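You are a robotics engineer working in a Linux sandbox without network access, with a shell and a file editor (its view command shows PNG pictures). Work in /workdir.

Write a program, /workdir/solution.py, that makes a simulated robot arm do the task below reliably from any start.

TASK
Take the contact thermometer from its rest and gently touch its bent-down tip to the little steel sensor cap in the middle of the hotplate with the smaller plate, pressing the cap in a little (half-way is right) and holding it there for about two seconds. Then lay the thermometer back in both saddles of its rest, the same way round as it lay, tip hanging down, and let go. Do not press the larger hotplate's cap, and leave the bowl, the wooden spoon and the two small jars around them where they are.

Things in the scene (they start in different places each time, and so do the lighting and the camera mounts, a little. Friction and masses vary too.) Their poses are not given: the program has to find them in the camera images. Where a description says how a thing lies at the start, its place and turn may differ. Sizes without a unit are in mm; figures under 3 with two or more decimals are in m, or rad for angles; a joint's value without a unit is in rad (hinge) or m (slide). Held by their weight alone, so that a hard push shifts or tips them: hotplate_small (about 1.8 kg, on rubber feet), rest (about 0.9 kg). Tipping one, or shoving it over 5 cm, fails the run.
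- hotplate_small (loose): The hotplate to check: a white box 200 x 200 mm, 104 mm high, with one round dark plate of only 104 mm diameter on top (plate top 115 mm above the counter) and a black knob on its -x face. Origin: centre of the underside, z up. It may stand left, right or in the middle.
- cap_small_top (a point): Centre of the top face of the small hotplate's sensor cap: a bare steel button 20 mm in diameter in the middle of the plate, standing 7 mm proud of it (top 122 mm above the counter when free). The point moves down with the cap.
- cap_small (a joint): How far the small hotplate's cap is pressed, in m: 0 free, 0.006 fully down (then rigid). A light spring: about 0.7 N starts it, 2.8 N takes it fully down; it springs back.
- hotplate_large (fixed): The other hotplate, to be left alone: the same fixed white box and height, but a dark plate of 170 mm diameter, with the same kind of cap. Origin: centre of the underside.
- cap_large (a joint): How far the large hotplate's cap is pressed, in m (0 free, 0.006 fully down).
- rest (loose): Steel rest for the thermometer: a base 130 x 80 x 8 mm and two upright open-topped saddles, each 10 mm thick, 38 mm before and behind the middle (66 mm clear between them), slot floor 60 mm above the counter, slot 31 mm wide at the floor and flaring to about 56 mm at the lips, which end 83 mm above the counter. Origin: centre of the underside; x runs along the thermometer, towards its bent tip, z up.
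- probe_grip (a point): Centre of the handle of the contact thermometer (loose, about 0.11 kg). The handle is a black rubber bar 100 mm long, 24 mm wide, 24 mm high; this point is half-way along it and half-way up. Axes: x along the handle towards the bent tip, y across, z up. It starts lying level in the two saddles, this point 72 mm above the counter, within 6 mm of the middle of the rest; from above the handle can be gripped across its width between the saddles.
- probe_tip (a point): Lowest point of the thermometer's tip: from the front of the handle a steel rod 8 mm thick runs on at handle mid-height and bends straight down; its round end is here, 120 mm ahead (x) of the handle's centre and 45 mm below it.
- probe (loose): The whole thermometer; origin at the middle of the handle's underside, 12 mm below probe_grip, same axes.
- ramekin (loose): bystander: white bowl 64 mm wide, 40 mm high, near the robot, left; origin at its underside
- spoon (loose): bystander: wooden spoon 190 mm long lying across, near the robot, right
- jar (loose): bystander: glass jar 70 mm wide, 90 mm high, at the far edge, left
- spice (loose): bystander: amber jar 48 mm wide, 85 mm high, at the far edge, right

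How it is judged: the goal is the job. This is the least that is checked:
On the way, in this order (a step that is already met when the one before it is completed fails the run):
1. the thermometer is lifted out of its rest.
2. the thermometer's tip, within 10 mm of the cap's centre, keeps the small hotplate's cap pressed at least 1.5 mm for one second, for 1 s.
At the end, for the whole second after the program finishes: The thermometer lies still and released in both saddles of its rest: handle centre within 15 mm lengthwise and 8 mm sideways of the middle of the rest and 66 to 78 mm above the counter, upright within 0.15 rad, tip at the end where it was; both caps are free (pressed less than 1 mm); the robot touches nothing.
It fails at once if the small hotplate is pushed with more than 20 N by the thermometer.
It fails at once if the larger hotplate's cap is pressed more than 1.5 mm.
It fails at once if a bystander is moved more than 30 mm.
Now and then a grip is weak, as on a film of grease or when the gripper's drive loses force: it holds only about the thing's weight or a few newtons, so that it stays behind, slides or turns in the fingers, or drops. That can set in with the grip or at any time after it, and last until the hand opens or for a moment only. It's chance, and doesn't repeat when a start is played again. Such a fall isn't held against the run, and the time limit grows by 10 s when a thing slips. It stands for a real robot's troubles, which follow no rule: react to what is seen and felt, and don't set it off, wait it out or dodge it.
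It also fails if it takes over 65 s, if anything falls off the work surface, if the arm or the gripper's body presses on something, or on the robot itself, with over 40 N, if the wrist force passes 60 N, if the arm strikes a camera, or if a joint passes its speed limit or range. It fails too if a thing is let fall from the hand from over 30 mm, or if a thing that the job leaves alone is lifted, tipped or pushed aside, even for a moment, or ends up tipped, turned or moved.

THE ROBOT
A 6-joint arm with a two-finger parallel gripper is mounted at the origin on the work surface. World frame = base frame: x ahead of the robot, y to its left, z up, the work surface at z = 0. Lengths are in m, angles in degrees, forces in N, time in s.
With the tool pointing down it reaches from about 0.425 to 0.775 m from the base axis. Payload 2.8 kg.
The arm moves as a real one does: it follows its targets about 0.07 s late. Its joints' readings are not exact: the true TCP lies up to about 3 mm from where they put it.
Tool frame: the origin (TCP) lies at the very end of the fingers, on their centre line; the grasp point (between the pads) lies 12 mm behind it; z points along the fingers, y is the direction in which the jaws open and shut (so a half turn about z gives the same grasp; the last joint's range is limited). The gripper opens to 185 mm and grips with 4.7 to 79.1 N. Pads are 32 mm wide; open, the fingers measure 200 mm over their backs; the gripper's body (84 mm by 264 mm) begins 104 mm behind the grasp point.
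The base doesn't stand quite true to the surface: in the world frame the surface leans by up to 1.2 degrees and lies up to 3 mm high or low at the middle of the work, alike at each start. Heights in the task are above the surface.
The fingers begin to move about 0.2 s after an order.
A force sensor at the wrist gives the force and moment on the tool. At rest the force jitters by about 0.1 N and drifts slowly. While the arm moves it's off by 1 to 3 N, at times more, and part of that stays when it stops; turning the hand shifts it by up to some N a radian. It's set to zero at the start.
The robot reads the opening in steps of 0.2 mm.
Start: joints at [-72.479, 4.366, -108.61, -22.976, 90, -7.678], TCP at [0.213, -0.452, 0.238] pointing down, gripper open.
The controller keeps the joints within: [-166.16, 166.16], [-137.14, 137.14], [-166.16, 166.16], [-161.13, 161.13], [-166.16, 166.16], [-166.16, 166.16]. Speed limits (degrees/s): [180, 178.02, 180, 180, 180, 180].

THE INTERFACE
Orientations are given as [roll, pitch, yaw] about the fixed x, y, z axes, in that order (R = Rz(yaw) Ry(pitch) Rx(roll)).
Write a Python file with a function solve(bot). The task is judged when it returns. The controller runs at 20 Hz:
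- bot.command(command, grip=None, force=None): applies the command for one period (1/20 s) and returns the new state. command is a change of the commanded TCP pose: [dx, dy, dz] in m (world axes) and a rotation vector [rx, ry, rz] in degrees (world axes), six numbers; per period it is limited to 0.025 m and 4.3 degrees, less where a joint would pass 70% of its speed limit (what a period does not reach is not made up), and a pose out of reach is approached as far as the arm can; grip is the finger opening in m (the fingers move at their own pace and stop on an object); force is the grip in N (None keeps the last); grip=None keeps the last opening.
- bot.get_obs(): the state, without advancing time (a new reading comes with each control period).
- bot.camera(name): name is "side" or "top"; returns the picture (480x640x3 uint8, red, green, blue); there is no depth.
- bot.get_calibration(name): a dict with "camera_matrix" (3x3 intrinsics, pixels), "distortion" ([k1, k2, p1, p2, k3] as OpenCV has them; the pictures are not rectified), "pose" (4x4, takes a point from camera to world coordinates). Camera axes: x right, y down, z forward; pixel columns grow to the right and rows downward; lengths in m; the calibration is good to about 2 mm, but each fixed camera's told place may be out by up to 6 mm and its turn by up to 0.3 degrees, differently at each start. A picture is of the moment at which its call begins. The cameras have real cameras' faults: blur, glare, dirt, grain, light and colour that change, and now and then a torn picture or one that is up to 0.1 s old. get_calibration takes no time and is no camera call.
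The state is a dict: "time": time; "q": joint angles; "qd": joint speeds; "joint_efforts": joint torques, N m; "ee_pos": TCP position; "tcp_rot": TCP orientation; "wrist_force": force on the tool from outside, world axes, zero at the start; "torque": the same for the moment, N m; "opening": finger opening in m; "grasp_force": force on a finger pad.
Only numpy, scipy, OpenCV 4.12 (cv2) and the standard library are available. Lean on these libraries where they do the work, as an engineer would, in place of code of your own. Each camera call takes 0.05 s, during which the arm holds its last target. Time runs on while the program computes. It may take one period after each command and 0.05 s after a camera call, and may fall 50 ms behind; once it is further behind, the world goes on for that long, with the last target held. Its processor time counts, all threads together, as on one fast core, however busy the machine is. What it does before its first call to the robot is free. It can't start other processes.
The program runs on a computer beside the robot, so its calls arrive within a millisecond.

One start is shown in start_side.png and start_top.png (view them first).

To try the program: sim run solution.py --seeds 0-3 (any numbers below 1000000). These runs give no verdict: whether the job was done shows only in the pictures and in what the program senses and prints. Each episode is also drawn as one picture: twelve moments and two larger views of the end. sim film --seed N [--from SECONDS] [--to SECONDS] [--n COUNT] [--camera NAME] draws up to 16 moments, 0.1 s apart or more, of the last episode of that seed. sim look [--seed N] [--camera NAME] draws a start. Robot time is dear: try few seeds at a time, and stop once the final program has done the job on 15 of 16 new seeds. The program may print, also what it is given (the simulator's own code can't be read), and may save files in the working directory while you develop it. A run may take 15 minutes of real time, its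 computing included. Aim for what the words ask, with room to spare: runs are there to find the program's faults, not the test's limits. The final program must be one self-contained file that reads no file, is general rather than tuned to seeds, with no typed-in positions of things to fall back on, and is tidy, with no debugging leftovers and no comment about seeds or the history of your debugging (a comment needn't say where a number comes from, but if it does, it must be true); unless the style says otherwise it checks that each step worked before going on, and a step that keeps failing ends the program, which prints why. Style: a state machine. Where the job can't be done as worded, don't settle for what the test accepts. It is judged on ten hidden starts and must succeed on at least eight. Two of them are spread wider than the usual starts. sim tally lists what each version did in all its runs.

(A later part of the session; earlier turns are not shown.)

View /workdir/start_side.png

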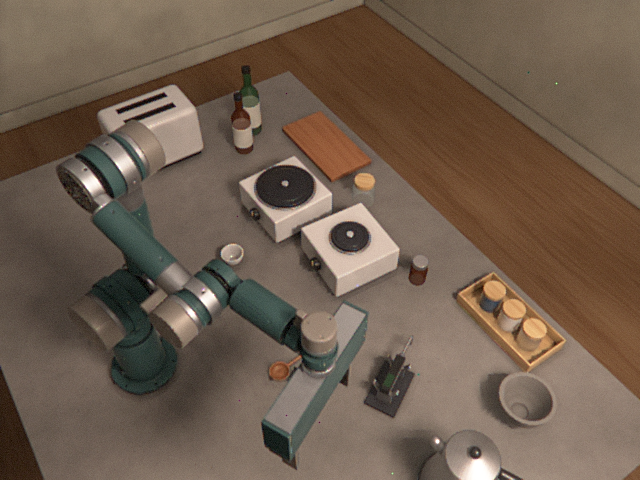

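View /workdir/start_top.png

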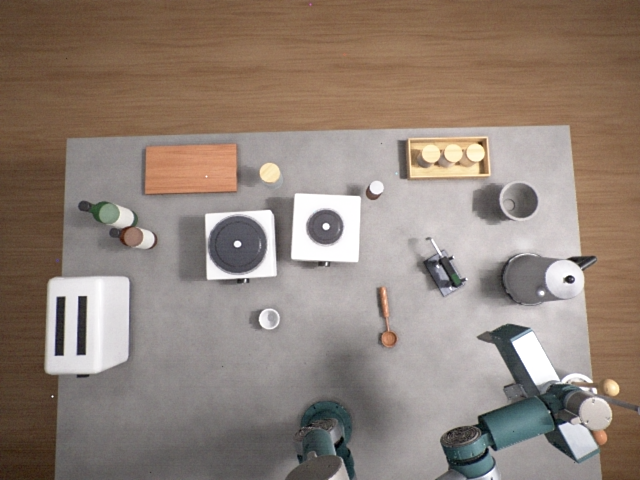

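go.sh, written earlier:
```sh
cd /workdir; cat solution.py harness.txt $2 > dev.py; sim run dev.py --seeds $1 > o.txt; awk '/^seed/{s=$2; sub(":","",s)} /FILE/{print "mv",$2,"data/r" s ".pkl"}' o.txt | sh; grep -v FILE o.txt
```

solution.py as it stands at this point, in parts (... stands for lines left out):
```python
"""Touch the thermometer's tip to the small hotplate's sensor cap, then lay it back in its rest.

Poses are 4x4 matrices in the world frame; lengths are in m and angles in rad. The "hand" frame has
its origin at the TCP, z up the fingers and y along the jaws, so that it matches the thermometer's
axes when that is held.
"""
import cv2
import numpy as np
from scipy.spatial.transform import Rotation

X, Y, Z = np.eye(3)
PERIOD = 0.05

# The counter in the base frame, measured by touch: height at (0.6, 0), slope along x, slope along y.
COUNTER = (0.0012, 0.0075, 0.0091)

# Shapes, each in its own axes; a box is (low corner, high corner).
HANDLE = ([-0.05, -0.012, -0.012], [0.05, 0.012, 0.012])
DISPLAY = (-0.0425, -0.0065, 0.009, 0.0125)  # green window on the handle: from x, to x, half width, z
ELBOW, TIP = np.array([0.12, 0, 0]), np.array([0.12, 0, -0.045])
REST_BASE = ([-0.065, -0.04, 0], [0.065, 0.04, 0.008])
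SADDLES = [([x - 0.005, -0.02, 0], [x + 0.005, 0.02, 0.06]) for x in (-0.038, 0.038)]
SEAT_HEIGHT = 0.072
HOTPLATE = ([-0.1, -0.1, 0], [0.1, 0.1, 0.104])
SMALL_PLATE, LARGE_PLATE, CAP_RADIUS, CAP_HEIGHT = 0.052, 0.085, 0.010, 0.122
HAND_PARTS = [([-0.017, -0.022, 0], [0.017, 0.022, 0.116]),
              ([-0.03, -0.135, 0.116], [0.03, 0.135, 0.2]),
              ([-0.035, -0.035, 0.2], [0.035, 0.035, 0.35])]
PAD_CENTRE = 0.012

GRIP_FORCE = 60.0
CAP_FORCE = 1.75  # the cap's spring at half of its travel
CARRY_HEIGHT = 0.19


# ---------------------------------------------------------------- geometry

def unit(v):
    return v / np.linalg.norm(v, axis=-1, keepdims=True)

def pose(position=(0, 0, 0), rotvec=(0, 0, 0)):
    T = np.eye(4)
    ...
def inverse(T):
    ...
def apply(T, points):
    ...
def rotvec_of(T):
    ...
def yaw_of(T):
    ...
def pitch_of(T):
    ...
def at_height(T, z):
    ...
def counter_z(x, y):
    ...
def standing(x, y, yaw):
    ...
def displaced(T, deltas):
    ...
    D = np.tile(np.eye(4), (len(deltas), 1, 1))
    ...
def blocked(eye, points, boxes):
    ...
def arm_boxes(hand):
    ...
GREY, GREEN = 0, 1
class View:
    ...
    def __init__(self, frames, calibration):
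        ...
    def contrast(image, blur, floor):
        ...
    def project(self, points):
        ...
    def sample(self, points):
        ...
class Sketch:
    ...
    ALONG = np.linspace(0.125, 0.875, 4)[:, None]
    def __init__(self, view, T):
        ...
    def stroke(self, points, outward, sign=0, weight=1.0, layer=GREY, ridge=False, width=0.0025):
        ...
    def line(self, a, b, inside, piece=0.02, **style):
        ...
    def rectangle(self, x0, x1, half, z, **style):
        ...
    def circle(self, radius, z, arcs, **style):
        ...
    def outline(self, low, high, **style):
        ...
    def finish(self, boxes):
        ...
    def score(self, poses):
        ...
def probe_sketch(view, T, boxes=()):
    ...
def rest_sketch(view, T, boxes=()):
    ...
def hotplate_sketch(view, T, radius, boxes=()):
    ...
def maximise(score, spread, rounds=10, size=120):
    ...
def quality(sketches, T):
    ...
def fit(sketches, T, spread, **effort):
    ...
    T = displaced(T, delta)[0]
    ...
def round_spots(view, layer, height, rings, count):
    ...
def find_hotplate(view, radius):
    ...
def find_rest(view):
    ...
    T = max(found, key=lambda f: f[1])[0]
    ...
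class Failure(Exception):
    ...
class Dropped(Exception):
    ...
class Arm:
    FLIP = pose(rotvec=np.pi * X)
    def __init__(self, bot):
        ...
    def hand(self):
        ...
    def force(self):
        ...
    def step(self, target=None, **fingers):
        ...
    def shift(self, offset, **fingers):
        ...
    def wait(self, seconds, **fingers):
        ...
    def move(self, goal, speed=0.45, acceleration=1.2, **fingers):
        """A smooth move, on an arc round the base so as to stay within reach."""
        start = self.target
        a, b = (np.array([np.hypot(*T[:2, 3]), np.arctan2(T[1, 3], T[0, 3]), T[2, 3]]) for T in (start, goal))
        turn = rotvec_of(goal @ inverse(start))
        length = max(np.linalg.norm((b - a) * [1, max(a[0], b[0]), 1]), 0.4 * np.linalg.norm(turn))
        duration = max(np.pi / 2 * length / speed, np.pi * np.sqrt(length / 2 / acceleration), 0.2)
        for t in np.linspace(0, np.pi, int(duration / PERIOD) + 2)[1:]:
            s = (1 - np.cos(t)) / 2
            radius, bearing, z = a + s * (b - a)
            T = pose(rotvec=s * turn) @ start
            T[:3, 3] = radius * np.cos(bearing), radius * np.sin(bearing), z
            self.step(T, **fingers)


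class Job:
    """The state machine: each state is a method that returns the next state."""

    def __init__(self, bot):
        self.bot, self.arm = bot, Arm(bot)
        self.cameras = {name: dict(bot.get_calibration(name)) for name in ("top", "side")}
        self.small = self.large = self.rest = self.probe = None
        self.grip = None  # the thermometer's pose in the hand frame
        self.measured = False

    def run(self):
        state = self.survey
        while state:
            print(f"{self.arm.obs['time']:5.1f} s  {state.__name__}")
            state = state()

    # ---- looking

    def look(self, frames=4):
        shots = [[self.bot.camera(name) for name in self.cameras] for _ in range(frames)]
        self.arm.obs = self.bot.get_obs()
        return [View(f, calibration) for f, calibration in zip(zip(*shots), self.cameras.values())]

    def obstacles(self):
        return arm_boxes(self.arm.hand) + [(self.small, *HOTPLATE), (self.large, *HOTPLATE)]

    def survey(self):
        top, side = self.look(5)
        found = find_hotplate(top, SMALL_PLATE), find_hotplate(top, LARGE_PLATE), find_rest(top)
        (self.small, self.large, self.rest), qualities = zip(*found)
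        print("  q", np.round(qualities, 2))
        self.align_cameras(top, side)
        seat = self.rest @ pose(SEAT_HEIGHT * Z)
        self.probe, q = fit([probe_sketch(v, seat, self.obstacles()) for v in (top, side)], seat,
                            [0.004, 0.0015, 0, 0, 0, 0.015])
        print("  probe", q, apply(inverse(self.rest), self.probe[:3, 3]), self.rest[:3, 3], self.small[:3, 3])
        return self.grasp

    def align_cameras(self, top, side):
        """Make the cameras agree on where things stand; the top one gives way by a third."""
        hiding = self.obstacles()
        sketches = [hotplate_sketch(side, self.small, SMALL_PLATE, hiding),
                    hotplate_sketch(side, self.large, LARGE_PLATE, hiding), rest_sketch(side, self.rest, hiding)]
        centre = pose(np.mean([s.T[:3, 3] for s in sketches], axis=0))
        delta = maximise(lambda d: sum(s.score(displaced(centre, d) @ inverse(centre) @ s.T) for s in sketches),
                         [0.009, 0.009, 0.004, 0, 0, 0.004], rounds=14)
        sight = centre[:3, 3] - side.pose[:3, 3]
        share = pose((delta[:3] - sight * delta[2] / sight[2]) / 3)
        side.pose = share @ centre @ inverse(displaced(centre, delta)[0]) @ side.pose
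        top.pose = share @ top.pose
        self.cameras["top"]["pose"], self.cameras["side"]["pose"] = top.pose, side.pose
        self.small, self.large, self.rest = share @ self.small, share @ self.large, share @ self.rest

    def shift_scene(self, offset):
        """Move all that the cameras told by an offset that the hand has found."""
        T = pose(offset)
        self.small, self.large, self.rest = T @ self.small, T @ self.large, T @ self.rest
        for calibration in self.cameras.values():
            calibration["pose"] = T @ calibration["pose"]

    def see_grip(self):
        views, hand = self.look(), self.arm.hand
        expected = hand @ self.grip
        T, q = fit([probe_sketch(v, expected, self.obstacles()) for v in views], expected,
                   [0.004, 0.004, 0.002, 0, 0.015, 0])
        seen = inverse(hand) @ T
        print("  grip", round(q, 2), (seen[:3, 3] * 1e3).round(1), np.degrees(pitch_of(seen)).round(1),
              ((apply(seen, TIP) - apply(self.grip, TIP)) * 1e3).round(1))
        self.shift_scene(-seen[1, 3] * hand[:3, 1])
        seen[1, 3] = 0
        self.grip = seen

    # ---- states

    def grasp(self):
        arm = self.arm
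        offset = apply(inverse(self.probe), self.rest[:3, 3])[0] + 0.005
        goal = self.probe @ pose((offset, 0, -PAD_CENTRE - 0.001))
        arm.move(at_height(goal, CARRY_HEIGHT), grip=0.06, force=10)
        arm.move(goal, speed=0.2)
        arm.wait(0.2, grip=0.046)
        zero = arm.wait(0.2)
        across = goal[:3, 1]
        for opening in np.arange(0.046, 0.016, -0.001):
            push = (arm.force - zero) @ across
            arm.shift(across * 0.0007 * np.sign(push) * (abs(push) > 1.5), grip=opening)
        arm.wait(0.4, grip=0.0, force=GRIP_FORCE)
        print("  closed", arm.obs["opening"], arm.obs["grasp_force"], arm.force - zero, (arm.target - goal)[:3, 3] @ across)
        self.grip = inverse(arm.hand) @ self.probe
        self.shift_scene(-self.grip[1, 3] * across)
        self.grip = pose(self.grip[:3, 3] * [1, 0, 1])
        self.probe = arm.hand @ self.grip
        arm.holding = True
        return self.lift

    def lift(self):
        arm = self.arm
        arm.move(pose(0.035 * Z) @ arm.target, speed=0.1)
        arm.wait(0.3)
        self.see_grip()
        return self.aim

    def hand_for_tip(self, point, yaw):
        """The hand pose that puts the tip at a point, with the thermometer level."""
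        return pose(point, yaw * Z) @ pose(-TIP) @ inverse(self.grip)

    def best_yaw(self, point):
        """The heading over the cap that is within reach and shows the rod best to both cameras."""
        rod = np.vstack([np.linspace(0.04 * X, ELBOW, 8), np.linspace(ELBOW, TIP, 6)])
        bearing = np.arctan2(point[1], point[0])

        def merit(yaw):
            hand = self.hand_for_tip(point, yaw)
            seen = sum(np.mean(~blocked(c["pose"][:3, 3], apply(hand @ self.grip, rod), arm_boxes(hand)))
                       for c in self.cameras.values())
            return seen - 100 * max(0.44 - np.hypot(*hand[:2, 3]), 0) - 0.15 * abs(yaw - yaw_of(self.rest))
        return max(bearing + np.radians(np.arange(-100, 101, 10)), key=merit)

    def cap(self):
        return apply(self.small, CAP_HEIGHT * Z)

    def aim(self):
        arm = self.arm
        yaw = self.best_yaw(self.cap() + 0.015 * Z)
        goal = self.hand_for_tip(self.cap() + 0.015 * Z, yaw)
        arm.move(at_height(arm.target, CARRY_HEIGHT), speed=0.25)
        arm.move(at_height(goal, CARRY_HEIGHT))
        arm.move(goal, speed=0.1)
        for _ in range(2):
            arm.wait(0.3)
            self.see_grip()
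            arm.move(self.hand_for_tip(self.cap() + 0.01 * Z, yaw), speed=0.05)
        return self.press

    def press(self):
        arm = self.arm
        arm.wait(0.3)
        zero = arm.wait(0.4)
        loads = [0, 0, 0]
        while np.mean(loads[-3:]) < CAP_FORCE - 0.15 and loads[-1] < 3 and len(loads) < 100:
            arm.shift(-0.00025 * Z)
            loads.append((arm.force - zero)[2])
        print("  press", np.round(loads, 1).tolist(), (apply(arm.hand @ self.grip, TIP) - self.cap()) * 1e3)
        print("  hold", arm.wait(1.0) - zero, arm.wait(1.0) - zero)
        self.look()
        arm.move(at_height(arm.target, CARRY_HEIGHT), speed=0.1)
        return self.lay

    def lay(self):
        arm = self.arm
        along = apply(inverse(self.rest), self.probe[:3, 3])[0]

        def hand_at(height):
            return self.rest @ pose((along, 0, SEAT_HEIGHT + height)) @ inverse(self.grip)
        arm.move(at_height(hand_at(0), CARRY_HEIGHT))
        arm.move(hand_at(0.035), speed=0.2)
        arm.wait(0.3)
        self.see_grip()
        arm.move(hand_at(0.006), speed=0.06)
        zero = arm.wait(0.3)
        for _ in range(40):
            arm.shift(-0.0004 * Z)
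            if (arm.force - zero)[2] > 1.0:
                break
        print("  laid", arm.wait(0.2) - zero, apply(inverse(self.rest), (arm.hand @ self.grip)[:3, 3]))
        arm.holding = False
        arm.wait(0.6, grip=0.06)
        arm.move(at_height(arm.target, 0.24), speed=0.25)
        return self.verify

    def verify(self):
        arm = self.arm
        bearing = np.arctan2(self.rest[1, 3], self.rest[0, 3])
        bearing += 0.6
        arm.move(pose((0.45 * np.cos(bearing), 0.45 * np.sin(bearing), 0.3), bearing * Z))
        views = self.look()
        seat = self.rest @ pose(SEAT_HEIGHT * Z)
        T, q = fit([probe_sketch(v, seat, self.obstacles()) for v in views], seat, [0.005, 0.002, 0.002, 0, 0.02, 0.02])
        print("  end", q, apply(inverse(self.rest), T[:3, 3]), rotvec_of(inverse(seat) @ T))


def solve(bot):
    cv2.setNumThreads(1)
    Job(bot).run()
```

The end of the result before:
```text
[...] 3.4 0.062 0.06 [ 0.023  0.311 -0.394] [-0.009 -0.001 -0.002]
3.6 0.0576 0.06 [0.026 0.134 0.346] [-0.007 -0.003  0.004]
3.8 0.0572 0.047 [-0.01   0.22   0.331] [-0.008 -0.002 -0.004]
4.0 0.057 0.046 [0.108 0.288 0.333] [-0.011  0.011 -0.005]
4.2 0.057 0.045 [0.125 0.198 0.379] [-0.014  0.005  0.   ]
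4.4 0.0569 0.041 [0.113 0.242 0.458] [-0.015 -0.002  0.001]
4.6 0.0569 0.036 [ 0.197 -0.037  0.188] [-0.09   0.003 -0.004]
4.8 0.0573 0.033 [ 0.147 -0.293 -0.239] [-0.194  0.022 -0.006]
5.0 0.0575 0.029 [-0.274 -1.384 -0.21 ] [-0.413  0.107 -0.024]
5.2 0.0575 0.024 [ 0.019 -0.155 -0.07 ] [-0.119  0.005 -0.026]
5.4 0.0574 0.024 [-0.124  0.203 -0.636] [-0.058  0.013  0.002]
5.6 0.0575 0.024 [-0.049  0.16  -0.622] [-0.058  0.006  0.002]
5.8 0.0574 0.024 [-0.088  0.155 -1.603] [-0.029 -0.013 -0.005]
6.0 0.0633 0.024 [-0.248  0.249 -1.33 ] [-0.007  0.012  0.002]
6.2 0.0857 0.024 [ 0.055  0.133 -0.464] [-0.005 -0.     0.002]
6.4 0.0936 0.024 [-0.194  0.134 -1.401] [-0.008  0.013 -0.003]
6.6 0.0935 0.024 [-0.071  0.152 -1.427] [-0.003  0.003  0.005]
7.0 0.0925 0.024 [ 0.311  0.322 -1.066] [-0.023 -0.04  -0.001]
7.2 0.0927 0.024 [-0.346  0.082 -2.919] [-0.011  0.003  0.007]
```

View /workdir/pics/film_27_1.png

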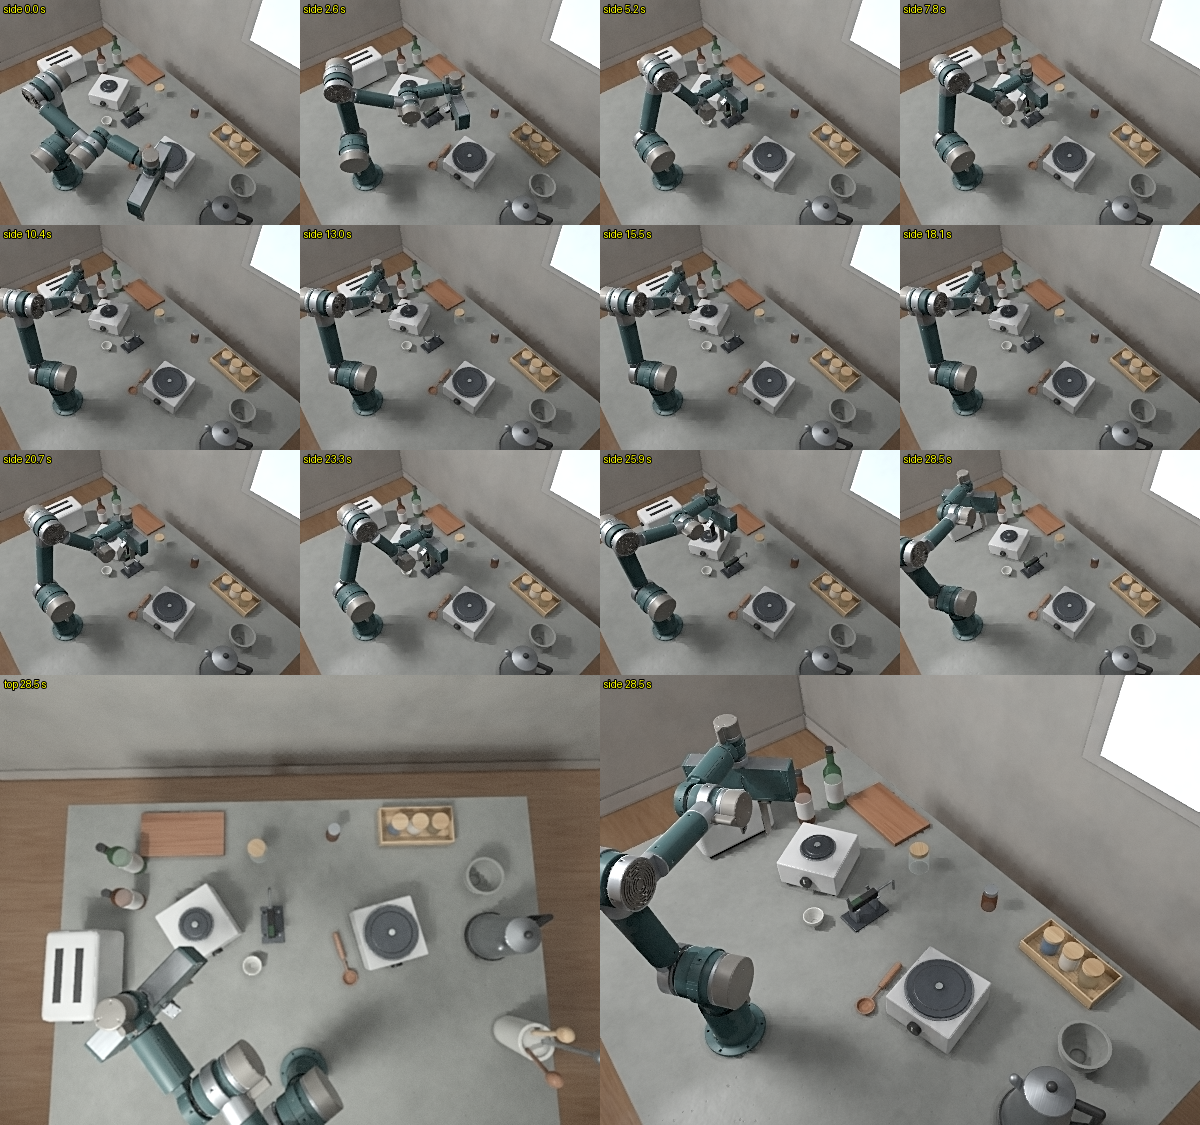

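```bash
cd /workdir; python3 - <<'E'
s=open('solution.py').read()
s=s.replace("SEAT_HEIGHT = 0.072\n","SEAT_HEIGHT = 0.072\nBALANCE = 0.017  # the centre of mass lies about this far ahead of the handle's centre\n")
a=s.index("class Job:")
s=s[:a]+'''class Job:
    """The state machine: each state is a method that returns the next state."""

    def __init__(self, bot):
        self.bot, self.arm = bot, Arm(bot)
        self.cameras = {name: dict(bot.get_calibration(name)) for name in ("top", "side")}
        self.small = self.large = self.rest = None
        self.probe = None  # where the thermometer last lay
        self.grip = None  # its pose in the hand frame
        self.measured = False
        self.setbacks = Counter()

    def run(self):
        state = self.survey
        while state:
            print(f"{self.arm.obs['time']:5.1f} s  {state.__name__}")
            try:
                state = state()
            except Dropped:
                state = self.retry(self.check, "the thermometer left the fingers")

    def retry(self, state, reason):
        """Note a setback and go on with the given state, unless it keeps happening."""
        self.setbacks[reason] += 1
        if self.setbacks[reason] >= TRIES:
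            raise Failure(f"{reason} ({TRIES} times)")
        print(f"         {reason}")
        return state

    # ---- looking

    def look(self, frames=4):
        shots = [[self.bot.camera(name) for name in self.cameras] for _ in range(frames)]
        self.arm.obs = self.bot.get_obs()
        return [View(f, calibration) for f, calibration in zip(zip(*shots), self.cameras.values())]

    def obstacles(self):
        return arm_boxes(self.arm.hand) + [(self.small, *HOTPLATE), (self.large, *HOTPLATE)]

    def fit_probe(self, views, T, spread, **effort):
        hiding = self.obstacles()
        return fit([probe_sketch(view, T, hiding) for view in views], T, spread, **effort)

    def align_cameras(self, top, side):
        """Make the cameras agree on where things stand; the top one gives way by a third."""
        hiding = self.obstacles()
        sketches = [hotplate_sketch(side, self.small, SMALL_PLATE, hiding),
                    hotplate_sketch(side, self.large, LARGE_PLATE, hiding), rest_sketch(side, self.rest, hiding)]
        centre = pose(np.mean([s.T[:3, 3] for s in sketches], axis=0))
        delta = maximise(lambda d: sum(s.score(displaced(centre, d) @ inverse(centre) @ s.T) for s in sketches),
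                         [0.009, 0.009, 0.004, 0, 0, 0.004], rounds=14)
        self.cameras["side"]["pose"] = centre @ inverse(displaced(centre, delta)[0]) @ side.pose
        sight = centre[:3, 3] - side.pose[:3, 3]
        self.shift_scene((delta[:3] - sight * delta[2] / sight[2]) / 3)
        top.pose, side.pose = (c["pose"] for c in self.cameras.values())

    def shift_scene(self, offset):
        """Move the cameras, and all that they told, by an offset."""
        T = pose(offset)
        self.small, self.large, self.rest = T @ self.small, T @ self.large, T @ self.rest
        for calibration in self.cameras.values():
            calibration["pose"] = T @ calibration["pose"]

    def see_grip(self, spread=0.004):
        """Measure how the thermometer lies in the hand. Returns how far its tip is from where it was thought."""
        self.arm.wait(0.2)
        views, hand = self.look(), self.arm.hand
        T, match = self.fit_probe(views, hand @ self.grip, [spread, spread, 0.0015, 0, 0, 0])
        turned, turned_match = self.fit_probe(views, T, [0.003, 0.001, 0.004, 0, 0.07, 0])
        print("  grip %.2f %.2f %.1f" % (match, turned_match, np.degrees(pitch_of(inverse(T) @ turned))), (apply(inverse(hand) @ T, TIP) - apply(self.grip, TIP)) * 1e3, (apply(inverse(hand) @ turned, TIP) - apply(self.grip, TIP)) * 1e3)
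        if turned_match > match + 0.2:
            T, match = turned, turned_match
        if match < 0.7:
            for pitch in np.radians(np.arange(-45, 91, 15)):
                start = hand @ pose(PAD_CENTRE * Z, pitch * Y) @ pose(self.grip[0, 3] * X)
                turned, turned_match = self.fit_probe(views, start, [0.007, 0.002, 0.005, 0, 0.09, 0], size=80)
                print("    wide %.0f %.2f" % (np.degrees(pitch_of(inverse(hand) @ turned)), turned_match))
                if turned_match > max(match + 0.1, 0.75):
                    T, match = turned, turned_match
        seen = inverse(hand) @ T
        surprise = np.linalg.norm(apply(seen, TIP) - apply(self.grip, TIP))
        # The jaws centre the handle, so what is seen across them is the cameras' error.
        self.shift_scene(-seen[1, 3] * hand[:3, 1])
        self.grip = pose(seen[:3, 3] * [1, 0, 1], pitch_of(seen) * Y)
        return surprise

    # ---- planning

    def cap(self):
        return apply(self.small, CAP_HEIGHT * Z)

    def hand_for_tip(self, point, yaw):
        """The upright hand pose that puts the tip at a point."""
        return pose(point, yaw * Z) @ pose(-apply(self.grip, TIP))

    def best_yaw(self, point):
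        """The heading over the cap that is within reach and shows the rod best to both cameras."""
        rod = np.vstack([np.linspace(0.04 * X, ELBOW, 8), np.linspace(ELBOW, TIP, 6)])

        def merit(yaw):
            hand = self.hand_for_tip(point, yaw)
            seen = sum(np.mean(~blocked(c["pose"][:3, 3], apply(hand @ self.grip, rod), arm_boxes(hand)))
                       for c in self.cameras.values())
            return seen - 100 * max(MIN_REACH - np.hypot(*hand[:2, 3]), 0) - 0.15 * abs(yaw - yaw_of(self.rest))
        return max(np.arctan2(point[1], point[0]) + np.radians(np.arange(-100, 101, 10)), key=merit)

    def carry(self, goal):
        """Rise until the thermometer clears the hotplates, and cross to above the goal."""
        arm = self.arm
        height = CLEAR_HEIGHT - min(apply(T @ self.grip, [TIP, HANDLE[0]])[:, 2].min() - T[2, 3]
                                    for T in (arm.target, goal))
        if np.linalg.norm((goal - arm.target)[:2, 3]) > 0.025:
            arm.move(at_height(arm.target, height), speed=0.25)
            arm.move(at_height(goal, height))

    def grip_is_sound(self):
        return (self.arm.obs["grasp_force"] > GRIP_FORCE / 2 and abs(pitch_of(self.grip)) < 0.1
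                and abs(self.grip[2, 3] - PAD_CENTRE) < 0.008)

    # ---- states

    def survey(self):
        """Find both hotplates, the rest and the thermometer."""
        top, side = self.look(5)
        found = find_hotplate(top, SMALL_PLATE), find_hotplate(top, LARGE_PLATE), find_rest(top)
        (self.small, self.large, self.rest), matches = zip(*found)
        if min(matches[:2]) < 1.1 or np.linalg.norm((self.small - self.large)[:3, 3]) < 0.15:
            return self.retry(self.survey, "the two hotplates were not found")
        self.align_cameras(top, side)
        self.probe, match = self.fit_probe((top, side), self.rest @ pose(SEAT_HEIGHT * Z),
                                           [0.004, 0.0015, 0, 0, 0, 0.015])
        print("  survey", np.round([*matches, match], 2), apply(inverse(self.rest), self.probe[:3, 3]), self.rest[:2, 3], self.small[:2, 3])
        if min(matches[2], match) < 0.65:
            return self.retry(self.survey, "the thermometer was not found in its rest")
        return self.grasp

    def grasp(self):
        """Go down midway between the saddles, edge towards the balance point, and close."""
        arm = self.arm
        middle = apply(inverse(self.probe), self.rest @ [0, 0, SEAT_HEIGHT, 1])[0] if False else apply(inverse(self.probe) @ self.rest, SEAT_HEIGHT * Z)[0]
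        goal = self.probe @ pose((middle, 0, -PAD_CENTRE - 0.002))
        arm.move(at_height(goal, max(arm.target[2, 3] - 0.08, 0.11)) if np.linalg.norm((goal - arm.target)[:2, 3]) < 0.03 else at_height(goal, 0.18), grip=0.054, force=10)
        arm.move(goal, speed=0.2)
        zero = arm.wait(0.3)
        along, across = goal[:3, 0], goal[:3, 1]
        advance = min(BALANCE - middle, 0.010)
        for opening in np.arange(0.052, 0.016, -0.0012):
            push = arm.force - zero
            ahead = (arm.target - goal)[:3, 3] @ along
            if push @ along < -2:
                advance = min(advance, ahead - 0.003)
            arm.shift(along * np.clip(advance - ahead, -0.0007, 0.0007)
                      + across * 0.0007 * np.sign(push @ across) * (abs(push @ across) > 1.5), grip=opening)
        arm.wait(0.4, grip=0.0, force=GRIP_FORCE)
        print("  closed", arm.obs["opening"], arm.obs["grasp_force"], arm.force - zero, apply(inverse(goal), arm.target[:3, 3]))
        if not 0.021 < arm.obs["opening"] < 0.027:
            return self.retry(self.release, "the fingers did not close on the handle")
        seen = inverse(arm.hand) @ self.probe
        self.shift_scene(-seen[1, 3] * across)
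        self.grip = pose(seen[:3, 3] * [1, 0, 1])
        self.probe = arm.hand @ self.grip
        arm.holding = True
        return self.lift

    def lift(self):
        """Raise the thermometer just clear of the saddles and see that it came along properly."""
        self.arm.move(pose(0.03 * Z) @ self.arm.target, speed=0.08)
        self.see_grip()
        if not self.grip_is_sound():
            return self.retry(self.lay, "the thermometer slipped as it was lifted")
        return self.lay if self.measured else self.aim

    def aim(self):
        """Bring the tip over the cap, correcting by sight."""
        arm = self.arm
        yaw = self.best_yaw(self.cap() + 0.015 * Z)
        self.carry(self.hand_for_tip(self.cap(), yaw))
        for k in range(4):
            surprise = self.see_grip(0.004 if k == 0 else 0.002)
            if not self.grip_is_sound():
                return self.retry(self.lay, "the thermometer slipped on the way to the cap")
            arm.move(self.hand_for_tip(self.cap() + 0.009 * Z, yaw), speed=0.06)
            if k > 0 and surprise < 0.004:
                return self.press
        return self.retry(self.aim, "the tip could not be lined up with the cap")

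    def press(self):
        """Feel for the cap, press it half-way by its spring's force, and hold it for two seconds."""
        arm = self.arm
        above = arm.target
        zero = arm.feel_down(0.02, threshold=0.45)
        contact, steady, loads = arm.target[2, 3], 0, []
        outcome = "the grip gave way under the cap's spring"
        while zero is not None and len(loads) < 6 / PERIOD:
            loads.append(arm.force[2] - zero)
            load, depth = np.mean(loads[-3:]), contact - arm.target[2, 3]
            if loads[-1] > 3.5:
                outcome = "the tip met something rigid"
                break
            if depth > 0.008:
                break
            steady = steady + 1 if abs(load - CAP_FORCE) < (0.45 if steady else 0.2) else 0
            if steady >= HOLD_TIME / PERIOD:
                self.measured = depth > 0.0008
                outcome = "the tip met something rigid"
                break
            arm.shift(Z * np.clip(0.0004 * (load - CAP_FORCE), -0.00025, 0.00025))
        print("  press", np.round(loads[::3], 1).tolist(), (apply(arm.hand @ self.grip, TIP) - self.cap()) * 1e3, "depth", contact - arm.target[2, 3])
        arm.move(pose(0.01 * Z) @ above, speed=0.05)
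        if self.measured:
            return self.lay
        return self.retry(self.aim if "rigid" in outcome else self.lay, outcome)

    def lay(self):
        """Line the thermometer up over the rest by sight, and lower it until the saddles bear it."""
        arm = self.arm
        along = np.clip(apply(inverse(self.rest), self.probe[:3, 3])[0] - 0.003, -0.005, 0.005)

        def hand_at(height):
            return self.rest @ pose((along, 0, SEAT_HEIGHT + height)) @ inverse(self.grip)
        self.carry(hand_at(0))
        for _ in range(3):
            arm.move(hand_at(0.035), speed=0.2)
            if self.see_grip() < 0.008:
                break
        arm.move(hand_at(0.006), speed=0.06)
        zero = arm.feel_down(0.013, threshold=0.7)
        self.probe = arm.hand @ self.grip
        print("  laid", zero, arm.force, apply(inverse(self.rest), self.probe[:3, 3]))
        if self.probe[2, 3] > self.rest[2, 3] + SEAT_HEIGHT + 0.01:
            return self.retry(self.lay, "the thermometer stopped above its seat")
        return self.release

    def release(self):
        arm = self.arm
        arm.holding = False
        arm.wait(0.5, grip=0.054, force=10)
        return self.check

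    def check(self):
        """Draw back and see whether the thermometer lies in both saddles."""
        arm = self.arm
        arm.move(at_height(arm.target, max(arm.target[2, 3], 0.2)), speed=0.3, grip=0.054)
        seat = self.rest @ pose(SEAT_HEIGHT * Z)
        arm.move(self.lookout(seat))
        views = self.look()
        self.probe, match = self.fit_probe(views, seat, [0.006, 0.002, 0.001, 0, 0.01, 0.02])
        error = inverse(seat) @ self.probe
        print("  end %.2f" % match, error[:3, 3], rotvec_of(error))
        if match < 0.65 or np.any(np.abs(error[:3, 3]) > [0.012, 0.006, 0.005]):
            raise Failure("not in the rest")
        return None if self.measured else self.grasp

    def lookout(self, T):
        """The nearest hand pose from which the arm hides little of a thermometer at T."""
        points = apply(T, np.mgrid[-0.07:0.14:6j, -0.04:0.04:3j, -0.05:0.01:2j].reshape(3, -1).T)

        def merit(hand):
            seen = sum(np.mean(~blocked(c["pose"][:3, 3], points, arm_boxes(hand))) for c in self.cameras.values())
            return seen - 0.5 * np.linalg.norm((hand - self.arm.target)[:3, 3])
        return max((pose(rotvec=bearing * Z) @ pose((MIN_REACH, 0, 0.24))
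                    for bearing in np.arange(-1.1, 0.71, 0.1)), key=merit)


def solve(bot):
    cv2.setNumThreads(1)
    try:
        Job(bot).run()
        print("done: the cap was pressed and the thermometer is back in its rest")
    except Failure as failure:
        print(f"giving up: {failure}")
'''
s=s.replace("apply(inverse(self.probe), self.rest @ [0, 0, SEAT_HEIGHT, 1])[0] if False else ","")
s=s.replace("CARRY_HEIGHT = 0.19\n","HOLD_TIME = 2.0\nCLEAR_HEIGHT = 0.152  # the lowest point of a carried thermometer\nMIN_REACH = 0.44\nTRIES = 3\n").replace("import cv2\n","from collections import Counter\n\nimport cv2\n")
s=s.replace('''            self.step(T, **fingers)

''','''            self.step(T, **fingers)

    def feel_down(self, distance, threshold):
        """Creep down until the upward force rises. Returns the force just before that, or None."""
        self.wait(0.15)
        forces = [self.wait(PERIOD)[2] for _ in range(6)]
        for _ in range(round(distance / CREEP)):
            self.shift(-CREEP * Z)
            forces.append(self.force[2])
            free = np.median(forces[-18:-4])
            if min(np.mean(forces[-3:]), *np.add(forces[-2:], 0.1)) > free + threshold or forces[-1] > free + 2:
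                return free
        return None

''').replace("MIN_REACH = 0.44\n","CREEP = 0.00025  # per period, while feeling for contact\nMIN_REACH = 0.44\n")
open('solution.py','w').write(s)
E
bash go.sh 3-10
```

```text
seed 3: stopped at 50.63 s: the program stopped with an error, or used up its computing time (50.63 s, 1.27 s of it while the program computed)
  peaks (forces smoothed over 0.04 s; joint_speed as a share of its limit): {'wrist_N': 6.74, 'joint_speed': 0.32}
  printed:
    Traceback (most recent call last):
      File "/workdir/dev.py", line 700, in solve
    OSError: [Errno 27] File too large
      0.0 s  survey
      survey [1.45 1.75 1.54 1.35] [0.0014 0.0007 0.072 ] [0.4887 0.2343] [ 0.5016 -0.2263]
      0.5 s  grasp
      closed 0.023749 59.56050753593445 [-3.0712  0.0284  4.1122] [ 0.01    0.0007 -0.    ]
      7.2 s  lift
      grip 1.88 1.88 0.0 [-0.2916 -1.952   2.9159] [-0.159  -2.1646  3.3284]
      8.4 s  aim
      grip 1.37 1.40 1.7 [-0.0893  0.4924 -4.8619] [-0.3341  0.4668 -6.3345]
      grip 1.32 1.37 2.3 [-0.0363  0.008  -1.4442] [-1.1769 -0.0848 -3.7853]
     12.9 s  press
      press [0.5, 0.2, 0.1, 0.1, -0.0, 0.1, 0.0, -0.0, 0.0, 0.2, 0.1] [ 0.1607 -0.5541 -0.2207] depth 0.008000000000000007
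             the grip gave way under the cap's spring
     16.1 s  lay
      grip 1.89 1.90 -1.0 [ 0.4424 -0.25    5.8266] [ 0.7398 -0.4768  6.8666]
      laid -1.3468723937690386 [-3.2263 -1.0148  4.5171] [-0.0011 -0.0004  0.0744]
     21.7 s  release
     22.2 s  check
      end 1.46 [ 0.0004 -0.0024  0.0014] [-0.     -0.0194  0.0341]
     24.9 s  grasp
      closed 0.023749 59.147234150554446 [ 1.0775 -1.582   2.0414] [ 0.0093  0.0021 -0.    ]
     29.6 s  lift
      grip 1.92 1.94 -0.1 [-1.0749  0.5229 -0.0476] [-0.9136  0.4386  0.069 ]
     30.9 s  aim
      grip 1.31 1.36 2.0 [-0.1577  0.5701 -4.5959] [-1.4741  0.656  -6.6706]
      grip 1.24 1.28 2.1 [-0.763  -0.1609 -1.3767] [-1.6823 -0.0536 -2.9046]
     35.2 s  press
      press [0.7, 0.7, 1.1, 1.3, 1.5, 1.6, 1.9, 1.9, 1.8, 1.8, 1.9, 1.9, 2.1, 1.8, 1.9, 1.8, 1.6, 1.6, 1.4] [-0.388  -0.3658 -5.3949] depth 0.002663174884217745
     41.8 s  lay
      grip 1.92 1.93 -0.6 [0.7619 0.0541 5.501 ] [ 1.1365 -0.1232  6.4921]
      laid -1.1769518023590853 [-1.7266 -0.0149  0.9734] [-0.002  -0.0006  0.0736]
     47.4 s  release
     47.9 s  check
      end 1.44 [ 0.0004 -0.0021  0.0014] [ 0.     -0.0218  0.0307]
    done: the cap was pressed and the thermometer is back in its rest
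seed 4: ran (27.12 s, 1.18 s of it while the program computed)
  peaks (forces smoothed over 0.04 s; joint_speed as a share of its limit): {'wrist_N': 3.8, 'joint_speed': 0.48}
  printed:
      0.0 s  survey
      survey [1.58 1.7  1.68 1.28] [ 0.003  -0.0008  0.072 ] [ 0.5578 -0.2494] [ 0.639  -0.0627]
      0.5 s  grasp
      closed 0.023749 59.991888999938965 [ 0.015  -0.4042 -0.1775] [ 0.01 -0.   -0.  ]
      6.0 s  lift
      grip 0.99 0.99 -0.4 [1.7057 1.1339 1.3865] [1.666  0.8626 3.3501]
      7.2 s  aim
      grip 1.05 1.08 0.1 [ 5.6442 -7.3585  0.2777] [ 6.4562 -7.4297  0.3658]
      grip 1.04 1.05 1.0 [-1.0911 -0.369   1.7523] [-2.074  -0.6518  1.7972]
     12.2 s  press
      press [0.7, 1.0, 1.1, 1.5, 1.6, 1.7, 1.8, 1.8, 1.6, 1.7, 1.8, 1.7, 1.9, 1.8, 2.0, 1.9, 1.8, 1.9] [ 0.1322 -0.5493 -0.1753] depth 0.0024836799268798393
     17.3 s  lay
      grip 0.81 0.81 -0.8 [ 2.3319  0.599  -0.0322] [2.9446 0.7019 1.548 ]
      laid -1.0383132061886722 [-1.077   0.591   2.5393] [-0.0049 -0.0005  0.0754]
     23.1 s  release
     23.6 s  check
      end 1.07 [-0.0045  0.0006 -0.001 ] [ 0.      0.0115 -0.0012]
    done: the cap was pressed and the thermometer is back in its rest
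seed 5: stopped at 49.30 s: the program stopped with an error, or used up its computing time (49.3 s, 1.4 s of it while the program computed)
  peaks (forces smoothed over 0.04 s; joint_speed as a share of its limit): {'wrist_N': 4.41, 'joint_speed': 0.4}
  printed:
    Traceback (most recent call last):
      File "/workdir/dev.py", line 700, in solve
    OSError: [Errno 27] File too large
      0.0 s  survey
      survey [1.51 1.8  1.22 1.31] [0.0044 0.0002 0.072 ] [0.4302 0.4067] [ 0.5786 -0.3062]
      0.5 s  grasp
      closed 0.023749 59.89654541015625 [-0.0645  0.0372  0.1369] [ 0.01 -0.    0.  ]
      8.3 s  lift
      grip 1.27 1.28 0.4 [-0.7183 -0.5302 -0.9728] [-0.9187 -0.3644 -1.6325]
      9.5 s  aim
      grip 0.80 1.05 5.8 [ 0.1514  3.7266 -2.146 ] [ -6.5198   2.7416 -15.7053]
             the thermometer slipped on the way to the cap
     13.5 s  lay
      grip 1.21 1.27 -4.7 [ 2.4508  2.3155 -0.8664] [4.3548 2.5685 2.2071]
      laid -0.8774330090584537 [-0.3143  0.4939  0.7277] [ 0.0026 -0.0001  0.0775]
     19.6 s  release
     20.1 s  check
      end 1.25 [ 0.0013 -0.0033 -0.0007] [-0.      0.0042 -0.0346]
     22.6 s  grasp
      closed 0.023749 59.98641550540924 [ 0.8148 -0.8517  1.2198] [ 0.01    0.0049 -0.    ]
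     27.2 s  lift
      grip 1.18 1.20 1.5 [-0.3982 -1.2683  0.1734] [-1.0905 -1.3009 -0.5433]
     28.4 s  aim
      grip 1.16 1.19 -1.4 [-1.9937 -4.2725  1.9124] [ 0.5015 -4.8398  6.109 ]
      grip 1.01 1.02 1.0 [-0.3778 -0.4696  1.1127] [-0.8004 -0.7487  1.1137]
     33.9 s  press
      press [0.5, 0.7, 1.3, 1.4, 1.5, 1.5, 1.7, 1.7, 1.8, 1.5, 2.2, 1.7, 1.9, 1.8, 1.7, 1.8, 2.0, 1.8, 2.1] [-0.1541 -0.3694 -2.2367] depth 0.0024872359206597194
     39.5 s  lay
      grip 1.35 1.34 0.9 [ 6.9085  0.5509 -2.9976] [ 6.7517  1.1889 -4.9509]
      laid -1.2256246129454573 [-2.2475 -2.486   2.6719] [-0.0048 -0.0004  0.0717]
     46.2 s  release
     46.8 s  check
      end 1.19 [-0.0046 -0.0002 -0.0002] [ 0.      0.0079 -0.015 ]
    done: the cap was pressed and the thermometer is back in its rest
seed 6: stopped at 45.95 s: the program stopped with an error, or used up its computing time (45.95 s, 1.35 s of it while the program computed)
  peaks (forces smoothed over 0.04 s; joint_speed as a share of its limit): {'wrist_N': 31.95, 'joint_speed': 0.39}
  printed:
    Traceback (most recent call last):
      File "/workdir/dev.py", line 700, in solve
    OSError: [Errno 27] File too large
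      0.0 s  survey
      survey [1.73 1.73 1.65 0.88] [ 0.0036 -0.0001  0.072 ] [0.6573 0.2186] [ 0.5655 -0.2563]
      0.5 s  grasp
      closed 0.023749 59.969006180763245 [ 0.1892 -0.1524  0.218 ] [ 0.01 -0.    0.  ]
      7.9 s  lift
      grip 0.72 0.59 -7.4 [0.7391 1.1726 0.6226] [ 3.7784  1.8903 22.1165]
      9.1 s  aim
      grip 1.04 1.11 3.0 [ 0.4084  1.3078 -1.2257] [-1.8295  0.3443 -8.931 ]
      grip 1.28 1.28 -0.7 [-0.1454 -0.1506 -0.6545] [ 0.2416 -0.0879  0.3821]
     14.1 s  press
      press [0.7, 0.8, 1.1, 1.2, 1.4, 1.7, 1.7, 1.6, 1.7, 1.8, 1.9, 1.8, 1.9, 1.9, 1.9, 1.9, 2.1, 2.3, 2.1, 1.8, 1.5, 1.4, 1.6, 1.6, 1.5, 1.4, 1.0, 1.5, 1.7, 1.8, 2.0, 1.8, 2.1, 2.1, 2.6, 2.2, 2.2, 1.3, 1.3, 1.1] [-0.0474 -0.1519 -3.2976] depth 0.002817091293059515
             the grip gave way under the cap's spring
     23.6 s  lay
      grip 0.75 0.93 -6.5 [-0.9462  0.6387  1.5593] [ 2.3586  0.4466 22.8721]
      laid -0.8097195875888927 [-4.4596 -0.936   2.9172] [ 0.0015 -0.0004  0.0723]
     29.9 s  release
     30.4 s  check
      end 0.79 [ 0.0024 -0.0012 -0.0005] [ 0.     -0.0119  0.0348]
     32.7 s  grasp
      closed 0.023936 8.658750504255295 [-0.455   0.6485 -0.1758] [ 0.01  0.   -0.  ]
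     37.0 s  lift
      grip 0.70 1.11 -7.9 [ 3.5786 -2.2811  0.4119] [ 6.5739 -2.0013 21.5281]
             the thermometer slipped as it was lifted
     38.2 s  lay
      grip 0.89 0.92 2.2 [-3.6195  0.0477 -1.5694] [-6.6747 -0.0357 -4.5882]
      laid 27.953336910272043 [-14.2225  -3.9722  29.2998] [ 0.0029 -0.0009  0.0834]
             the thermometer stopped above its seat
     41.0 s  lay
      grip 0.84 0.93 3.1 [ 1.4269  0.7263 -0.142 ] [-0.5804  0.7547 -4.6725]
      laid 21.314200013969412 [-12.0057  -3.5096  23.5223] [ 0.0032 -0.      0.0835]
             the thermometer stopped above its seat
     43.5 s  lay
      grip 0.81 0.85 2.8 [-0.0139  0.3316 -0.7724] [-2.3061  0.3947 -4.8674]
      laid 19.387978390828245 [-11.5282  -3.1282  21.3802] [ 0.0031 -0.0008  0.0829]
    giving up: the thermometer stopped above its seat (3 times)
seed 7: ran (29.99 s, 1.19 s of it while the program computed)
  peaks (forces smoothed over 0.04 s; joint_speed as a share of its limit): {'wrist_N': 5.64, 'joint_speed': 0.28}
  printed:
      0.0 s  survey
      survey [1.56 1.69 1.65 1.17] [ 0.     -0.0005  0.072 ] [0.5888 0.1088] [ 0.5441 -0.3946]
      0.5 s  grasp
      closed 0.023749 59.46812868118286 [-0.1957 -0.013   0.0209] [ 0.01 -0.    0.  ]
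      7.2 s  lift
      grip 1.36 1.46 2.8 [-2.6864  0.1766  0.9953] [-4.248  -0.7946 -3.9674]
      8.3 s  aim
      grip 1.38 1.44 2.4 [ 4.5946  0.8118 -3.1909] [ 3.1134  0.3454 -6.711 ]
      grip 1.34 1.42 2.3 [-0.0597  0.2776 -0.8163] [-1.3212 -0.0111 -3.6842]
     13.1 s  press
      press [0.6, 0.6, 1.1, 1.4, 1.4, 1.5, 1.7, 1.7, 1.7, 1.9, 1.8, 1.7, 1.7, 1.8, 1.8, 1.7, 1.7, 1.7, 1.7, 2.0] [ 0.1915 -0.6239 -6.8829] depth 0.004066690436578313
     19.9 s  lay
      grip 1.34 1.44 0.9 [-4.0177 -0.2194  3.7579] [-4.3626 -0.4701  0.9157]
      laid -0.9949879024257089 [-4.5094  0.1383  4.534 ] [-0.0023 -0.0004  0.0727]
     25.9 s  release
     26.4 s  check
      end 1.21 [ 0.0003 -0.0022  0.0022] [ 0.     -0.0124  0.0254]
    done: the cap was pressed and the thermometer is back in its rest
seed 8: ran (28.57 s, 1.12 s of it while the program computed)
  peaks (forces smoothed over 0.04 s; joint_speed as a share of its limit): {'wrist_N': 8.03, 'joint_speed': 0.32}
  printed:
      0.0 s  survey
      survey [1.68 1.84 1.52 1.21] [-0.0049  0.0016  0.072 ] [0.5071 0.1761] [ 0.6672 -0.0354]
      0.5 s  grasp
      closed 0.023749 59.99959945678711 [-0.2393 -0.3486  0.3158] [0.01 0.   0.  ]
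      7.2 s  lift
      grip 1.31 1.31 -0.1 [ 1.6449 -1.5583 -1.6669] [ 1.7405 -1.4713 -1.9801]
      8.3 s  aim
      grip 1.12 1.15 -0.9 [ 3.684  -3.2507  3.2121] [ 3.2562 -3.8746  6.9468]
      grip 1.21 1.22 -1.7 [-1.7297 -0.4375  2.2482] [-1.3893 -0.5286  3.8105]
     13.3 s  press
      press [0.6, 0.9, 1.0, 1.4, 1.5, 1.8, 1.6, 1.6, 1.5, 1.8, 1.8, 1.9, 1.8, 1.9, 1.8, 1.8, 2.0, 2.2, 1.9] [-0.8538 -0.5379 -0.691 ] depth 0.0019689928089965947
     18.4 s  lay
      grip 1.30 1.36 0.5 [ 0.5623 -0.6889 -3.1907] [ 1.3041  0.0056 -6.5917]
      laid -0.799630456474443 [-0.8805 -0.5371  4.3179] [-0.005  -0.0005  0.0726]
     24.5 s  release
     25.0 s  check
      end 1.18 [-0.0056 -0.0003  0.0001] [ 0.     -0.0085 -0.0055]
    done: the cap was pressed and the thermometer is back in its rest
seed 9: stopped at 75.00 s: out of time (75.0 s, 1.84 s of it while the program computed)
  peaks (forces smoothed over 0.04 s; joint_speed as a share of its limit): {'wrist_N': 6.43, 'joint_speed': 0.33}
  printed:
    Traceback (most recent call last):
      File "/workdir/dev.py", line 695, in solve
        try:_solve(_Bot(bot))
            ~~~~~~^^^^^^^^^^^
      File "/workdir/dev.py", line 671, in solve
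        Job(bot).run()
        ~~~~~~~~~~~~^^
      File "/workdir/dev.py", line 421, in run
        state = state()
      File "/workdir/dev.py", line 557, in grasp
        arm.wait(0.4, grip=0.0, force=GRIP_FORCE)
        ~~~~~~~~^^^^^^^^^^^^^^^^^^^^^^^^^^^^^^^^^
      File "/workdir/dev.py", line 373, in wait
        self.step(**fingers)
        ~~~~~~~~~^^^^^^^^^^^
      File "/workdir/dev.py", line 360, in step
        self.obs = self.bot.command([*(target[:3, 3] - self.target[:3, 3]), *turn], **fingers)
                   ~~~~~~~~~~~~~~~~^^^^^^^^^^^^^^^^^^^^^^^^^^^^^^^^^^^^^^^^^^^^^^^^^^^^^^^^^^^
      File "/workdir/dev.py", line 691, in command
        k=_tamper(s,c,k);o=s.b.command(c,**k);_rec['log'].append(o);return o
                           ~~~~~~~~~~~^^^^^^^
    Over: ended
    
    During handling of the above exception, another exception occurred:
    
    Traceback (most recent call last):
      File "/workdir/dev.py", line 700, in solve
    OSError: [Errno 27] File too large
      0.0 s  survey
      survey [1.78 1.62 1.64 0.98] [ 0.0064 -0.0005  0.072 ] [0.532  0.0573] [ 0.5796 -0.3127]
      0.5 s  grasp
      closed 0.023936 23.13396245241165 [1.3223 0.2479 1.4087] [ 0.01   -0.0014  0.    ]
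      6.7 s  lift
      grip 1.43 1.44 0.8 [ 0.8043  3.6514 -1.367 ] [ 0.4912  3.8012 -2.4568]
             the thermometer slipped as it was lifted
      7.9 s  lay
      grip 1.42 1.44 0.9 [ 1.0195  1.1258 -1.2955] [ 0.8584  1.487  -3.0666]
      laid -1.4000192460345766 [-1.6339 -0.2307  1.4094] [ 0.0039 -0.0006  0.0692]
     12.1 s  release
     12.6 s  check
      end 1.06 [ 0.0034 -0.0014 -0.0014] [ 0.      0.0148 -0.0013]
     15.2 s  grasp
      closed 0.023562 59.99999463558197 [-0.482   0.2254  0.8023] [0.01 0.   0.  ]
     19.8 s  lift
      grip 1.57 1.57 -0.7 [ 0.1684 -0.1703 -0.8146] [ 0.4657 -0.0113  0.0458]
     21.0 s  aim
      grip 1.32 1.37 -2.3 [ 1.8152 -0.5514  2.2581] [ 3.9246 -1.6562  7.5105]
      grip 1.05 1.06 -0.8 [-0.4134 -1.3465  2.3245] [ 1.0995 -2.1861  5.2589]
     26.1 s  press
      press [1.0, 0.7, 1.1, 1.3, 1.4, 1.7, 1.8, 1.7, 2.0, 1.9, 1.7, 1.9, 1.9, 2.0, 2.0, 2.4, 1.9, 1.3, 1.1, 1.0, 1.0, 0.6, 1.0, 1.7, 2.0, 2.1, 1.9, 2.0, 1.8, 2.1, 2.4, 2.3, 2.0, 1.5, 1.2, 1.2, 1.3, 1.3, 1.0, 1.1] [ 1.0842 -1.0002 -3.0954] depth 0.0053335554958896525
             the grip gave way under the cap's spring
     35.3 s  lay
      grip 1.47 1.42 0.2 [ 0.7461 -0.922  -3.1357] [ 1.1229  0.1167 -4.7409]
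      laid -1.5466846993238743 [-2.329   0.4145  2.3508] [-0.0012 -0.0004  0.0716]
     41.6 s  release
     42.1 s  check
      end 1.10 [-0.0015 -0.0003 -0.001 ] [0.     0.0187 0.0002]
     44.6 s  grasp
      closed 0.023749 30.0738126039505 [-0.339  -0.0048  0.2445] [ 0.01 -0.    0.  ]
     49.3 s  lift
      grip 1.48 1.49 -0.7 [ 1.5522  1.5294 -1.9228] [ 2.1205  1.8515 -1.7018]
     50.5 s  aim
      grip 1.09 1.14 4.9 [-0.3237 -2.201   2.0643] [-5.1718 -3.9783 -8.4587]
      grip 0.97 0.99 -1.3 [0.1673 0.4136 2.1178] [0.9901 0.4909 3.7593]
     54.8 s  press
      press [] [ 0.1442 -0.5243 -9.7321] depth 0.0
             the grip gave way under the cap's spring
     60.2 s  lay
      grip 1.06 1.48 -6.8 [ 2.8529  0.6042 -5.5922] [4.8746 1.2466 7.6074]
      grip 1.48 1.48 0.0 [-0.2475 -1.1489 -0.5895] [-0.2475 -1.1489 -0.5895]
      laid -1.65852422855277 [ 0.008   0.4194 -0.8717] [-0.0043 -0.0004  0.0684]
     67.5 s  release
     68.0 s  check
      end 1.08 [-0.0042 -0.0001 -0.0008] [0.     0.0227 0.0025]
     70.5 s  grasp
seed 10: ran (35.9 s, 1.2 s of it while the program computed)
  peaks (forces smoothed over 0.04 s; joint_speed as a share of its limit): {'wrist_N': 3.56, 'joint_speed': 0.3}
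  printed:
      0.0 s  survey
      survey [1.55 1.77 1.51 1.02] [ 0.0033 -0.0003  0.072 ] [0.5602 0.0754] [ 0.6075 -0.2768]
      0.5 s  grasp
      closed 0.023936 4.871743395924568 [ 0.0315 -0.0375  0.1745] [0.01 0.   0.  ]
      6.9 s  lift
             the thermometer left the fingers
      7.4 s  check
      end 1.12 [ 0.0038  0.0028 -0.0004] [-0.      0.0137 -0.015 ]
      9.3 s  grasp
      closed 0.023749 59.998987913131714 [-1.0143 -1.8119  0.3715] [ 0.01   -0.0014 -0.    ]
     13.4 s  lift
      grip 1.39 1.39 0.3 [1.1626 1.7901 0.1407] [ 1.0566  1.8281 -0.6342]
     14.6 s  aim
      grip 0.90 0.92 -4.9 [ 1.6787 -2.4928  0.5683] [ 6.0642 -3.5335  7.7835]
      grip 0.79 0.79 -0.0 [-2.7575 -0.4219  1.3372] [-2.7575 -0.4219  1.3372]
     19.7 s  press
      press [0.7, 0.9, 1.1, 1.4, 1.4, 1.6, 1.7, 1.7, 1.6, 1.8, 1.8, 1.9, 1.7, 2.0, 1.8, 1.8, 1.8, 1.8, 1.9] [ 0.0697 -0.5351 -3.5443] depth 0.00263072944643733
     25.7 s  lay
      grip 1.36 1.37 1.4 [ 4.2618  0.5674 -1.7047] [ 4.2289  1.0372 -6.0785]
      laid -1.309735116472179 [-1.0638 -0.9282  1.3149] [-0.0019 -0.0004  0.0724]
     32.0 s  release
     32.5 s  check
      end 1.07 [-0.0028 -0.0017  0.0008] [0.     0.0167 0.0055]
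    done: the cap was pressed and the thermometer is back in its rest
seed 3 drawn, picture: /workdir/pics/film_35_3.png
seed 4 drawn, picture: /workdir/pics/film_35_4.png
seed 5 drawn, picture: /workdir/pics/film_35_5.png
seed 6 drawn, picture: /workdir/pics/film_35_6.png
seed 7 drawn, picture: /workdir/pics/film_35_7.png
seed 8 drawn, picture: /workdir/pics/film_35_8.png
seed 9 drawn, picture: /workdir/pics/film_35_9.png
seed 10 drawn, picture: /workdir/pics/film_35_10.png
8 run
mv: missing destination file operand after 'data/r3.pkl'
Try 'mv --help' for more information.
mv: missing destination file operand after 'data/r5.pkl'
Try 'mv --help' for more information.
mv: missing destination file operand after 'data/r6.pkl'
Try 'mv --help' for more information.
mv: missing destination file operand after 'data/r9.pkl'
Try 'mv --help' for more information.
```

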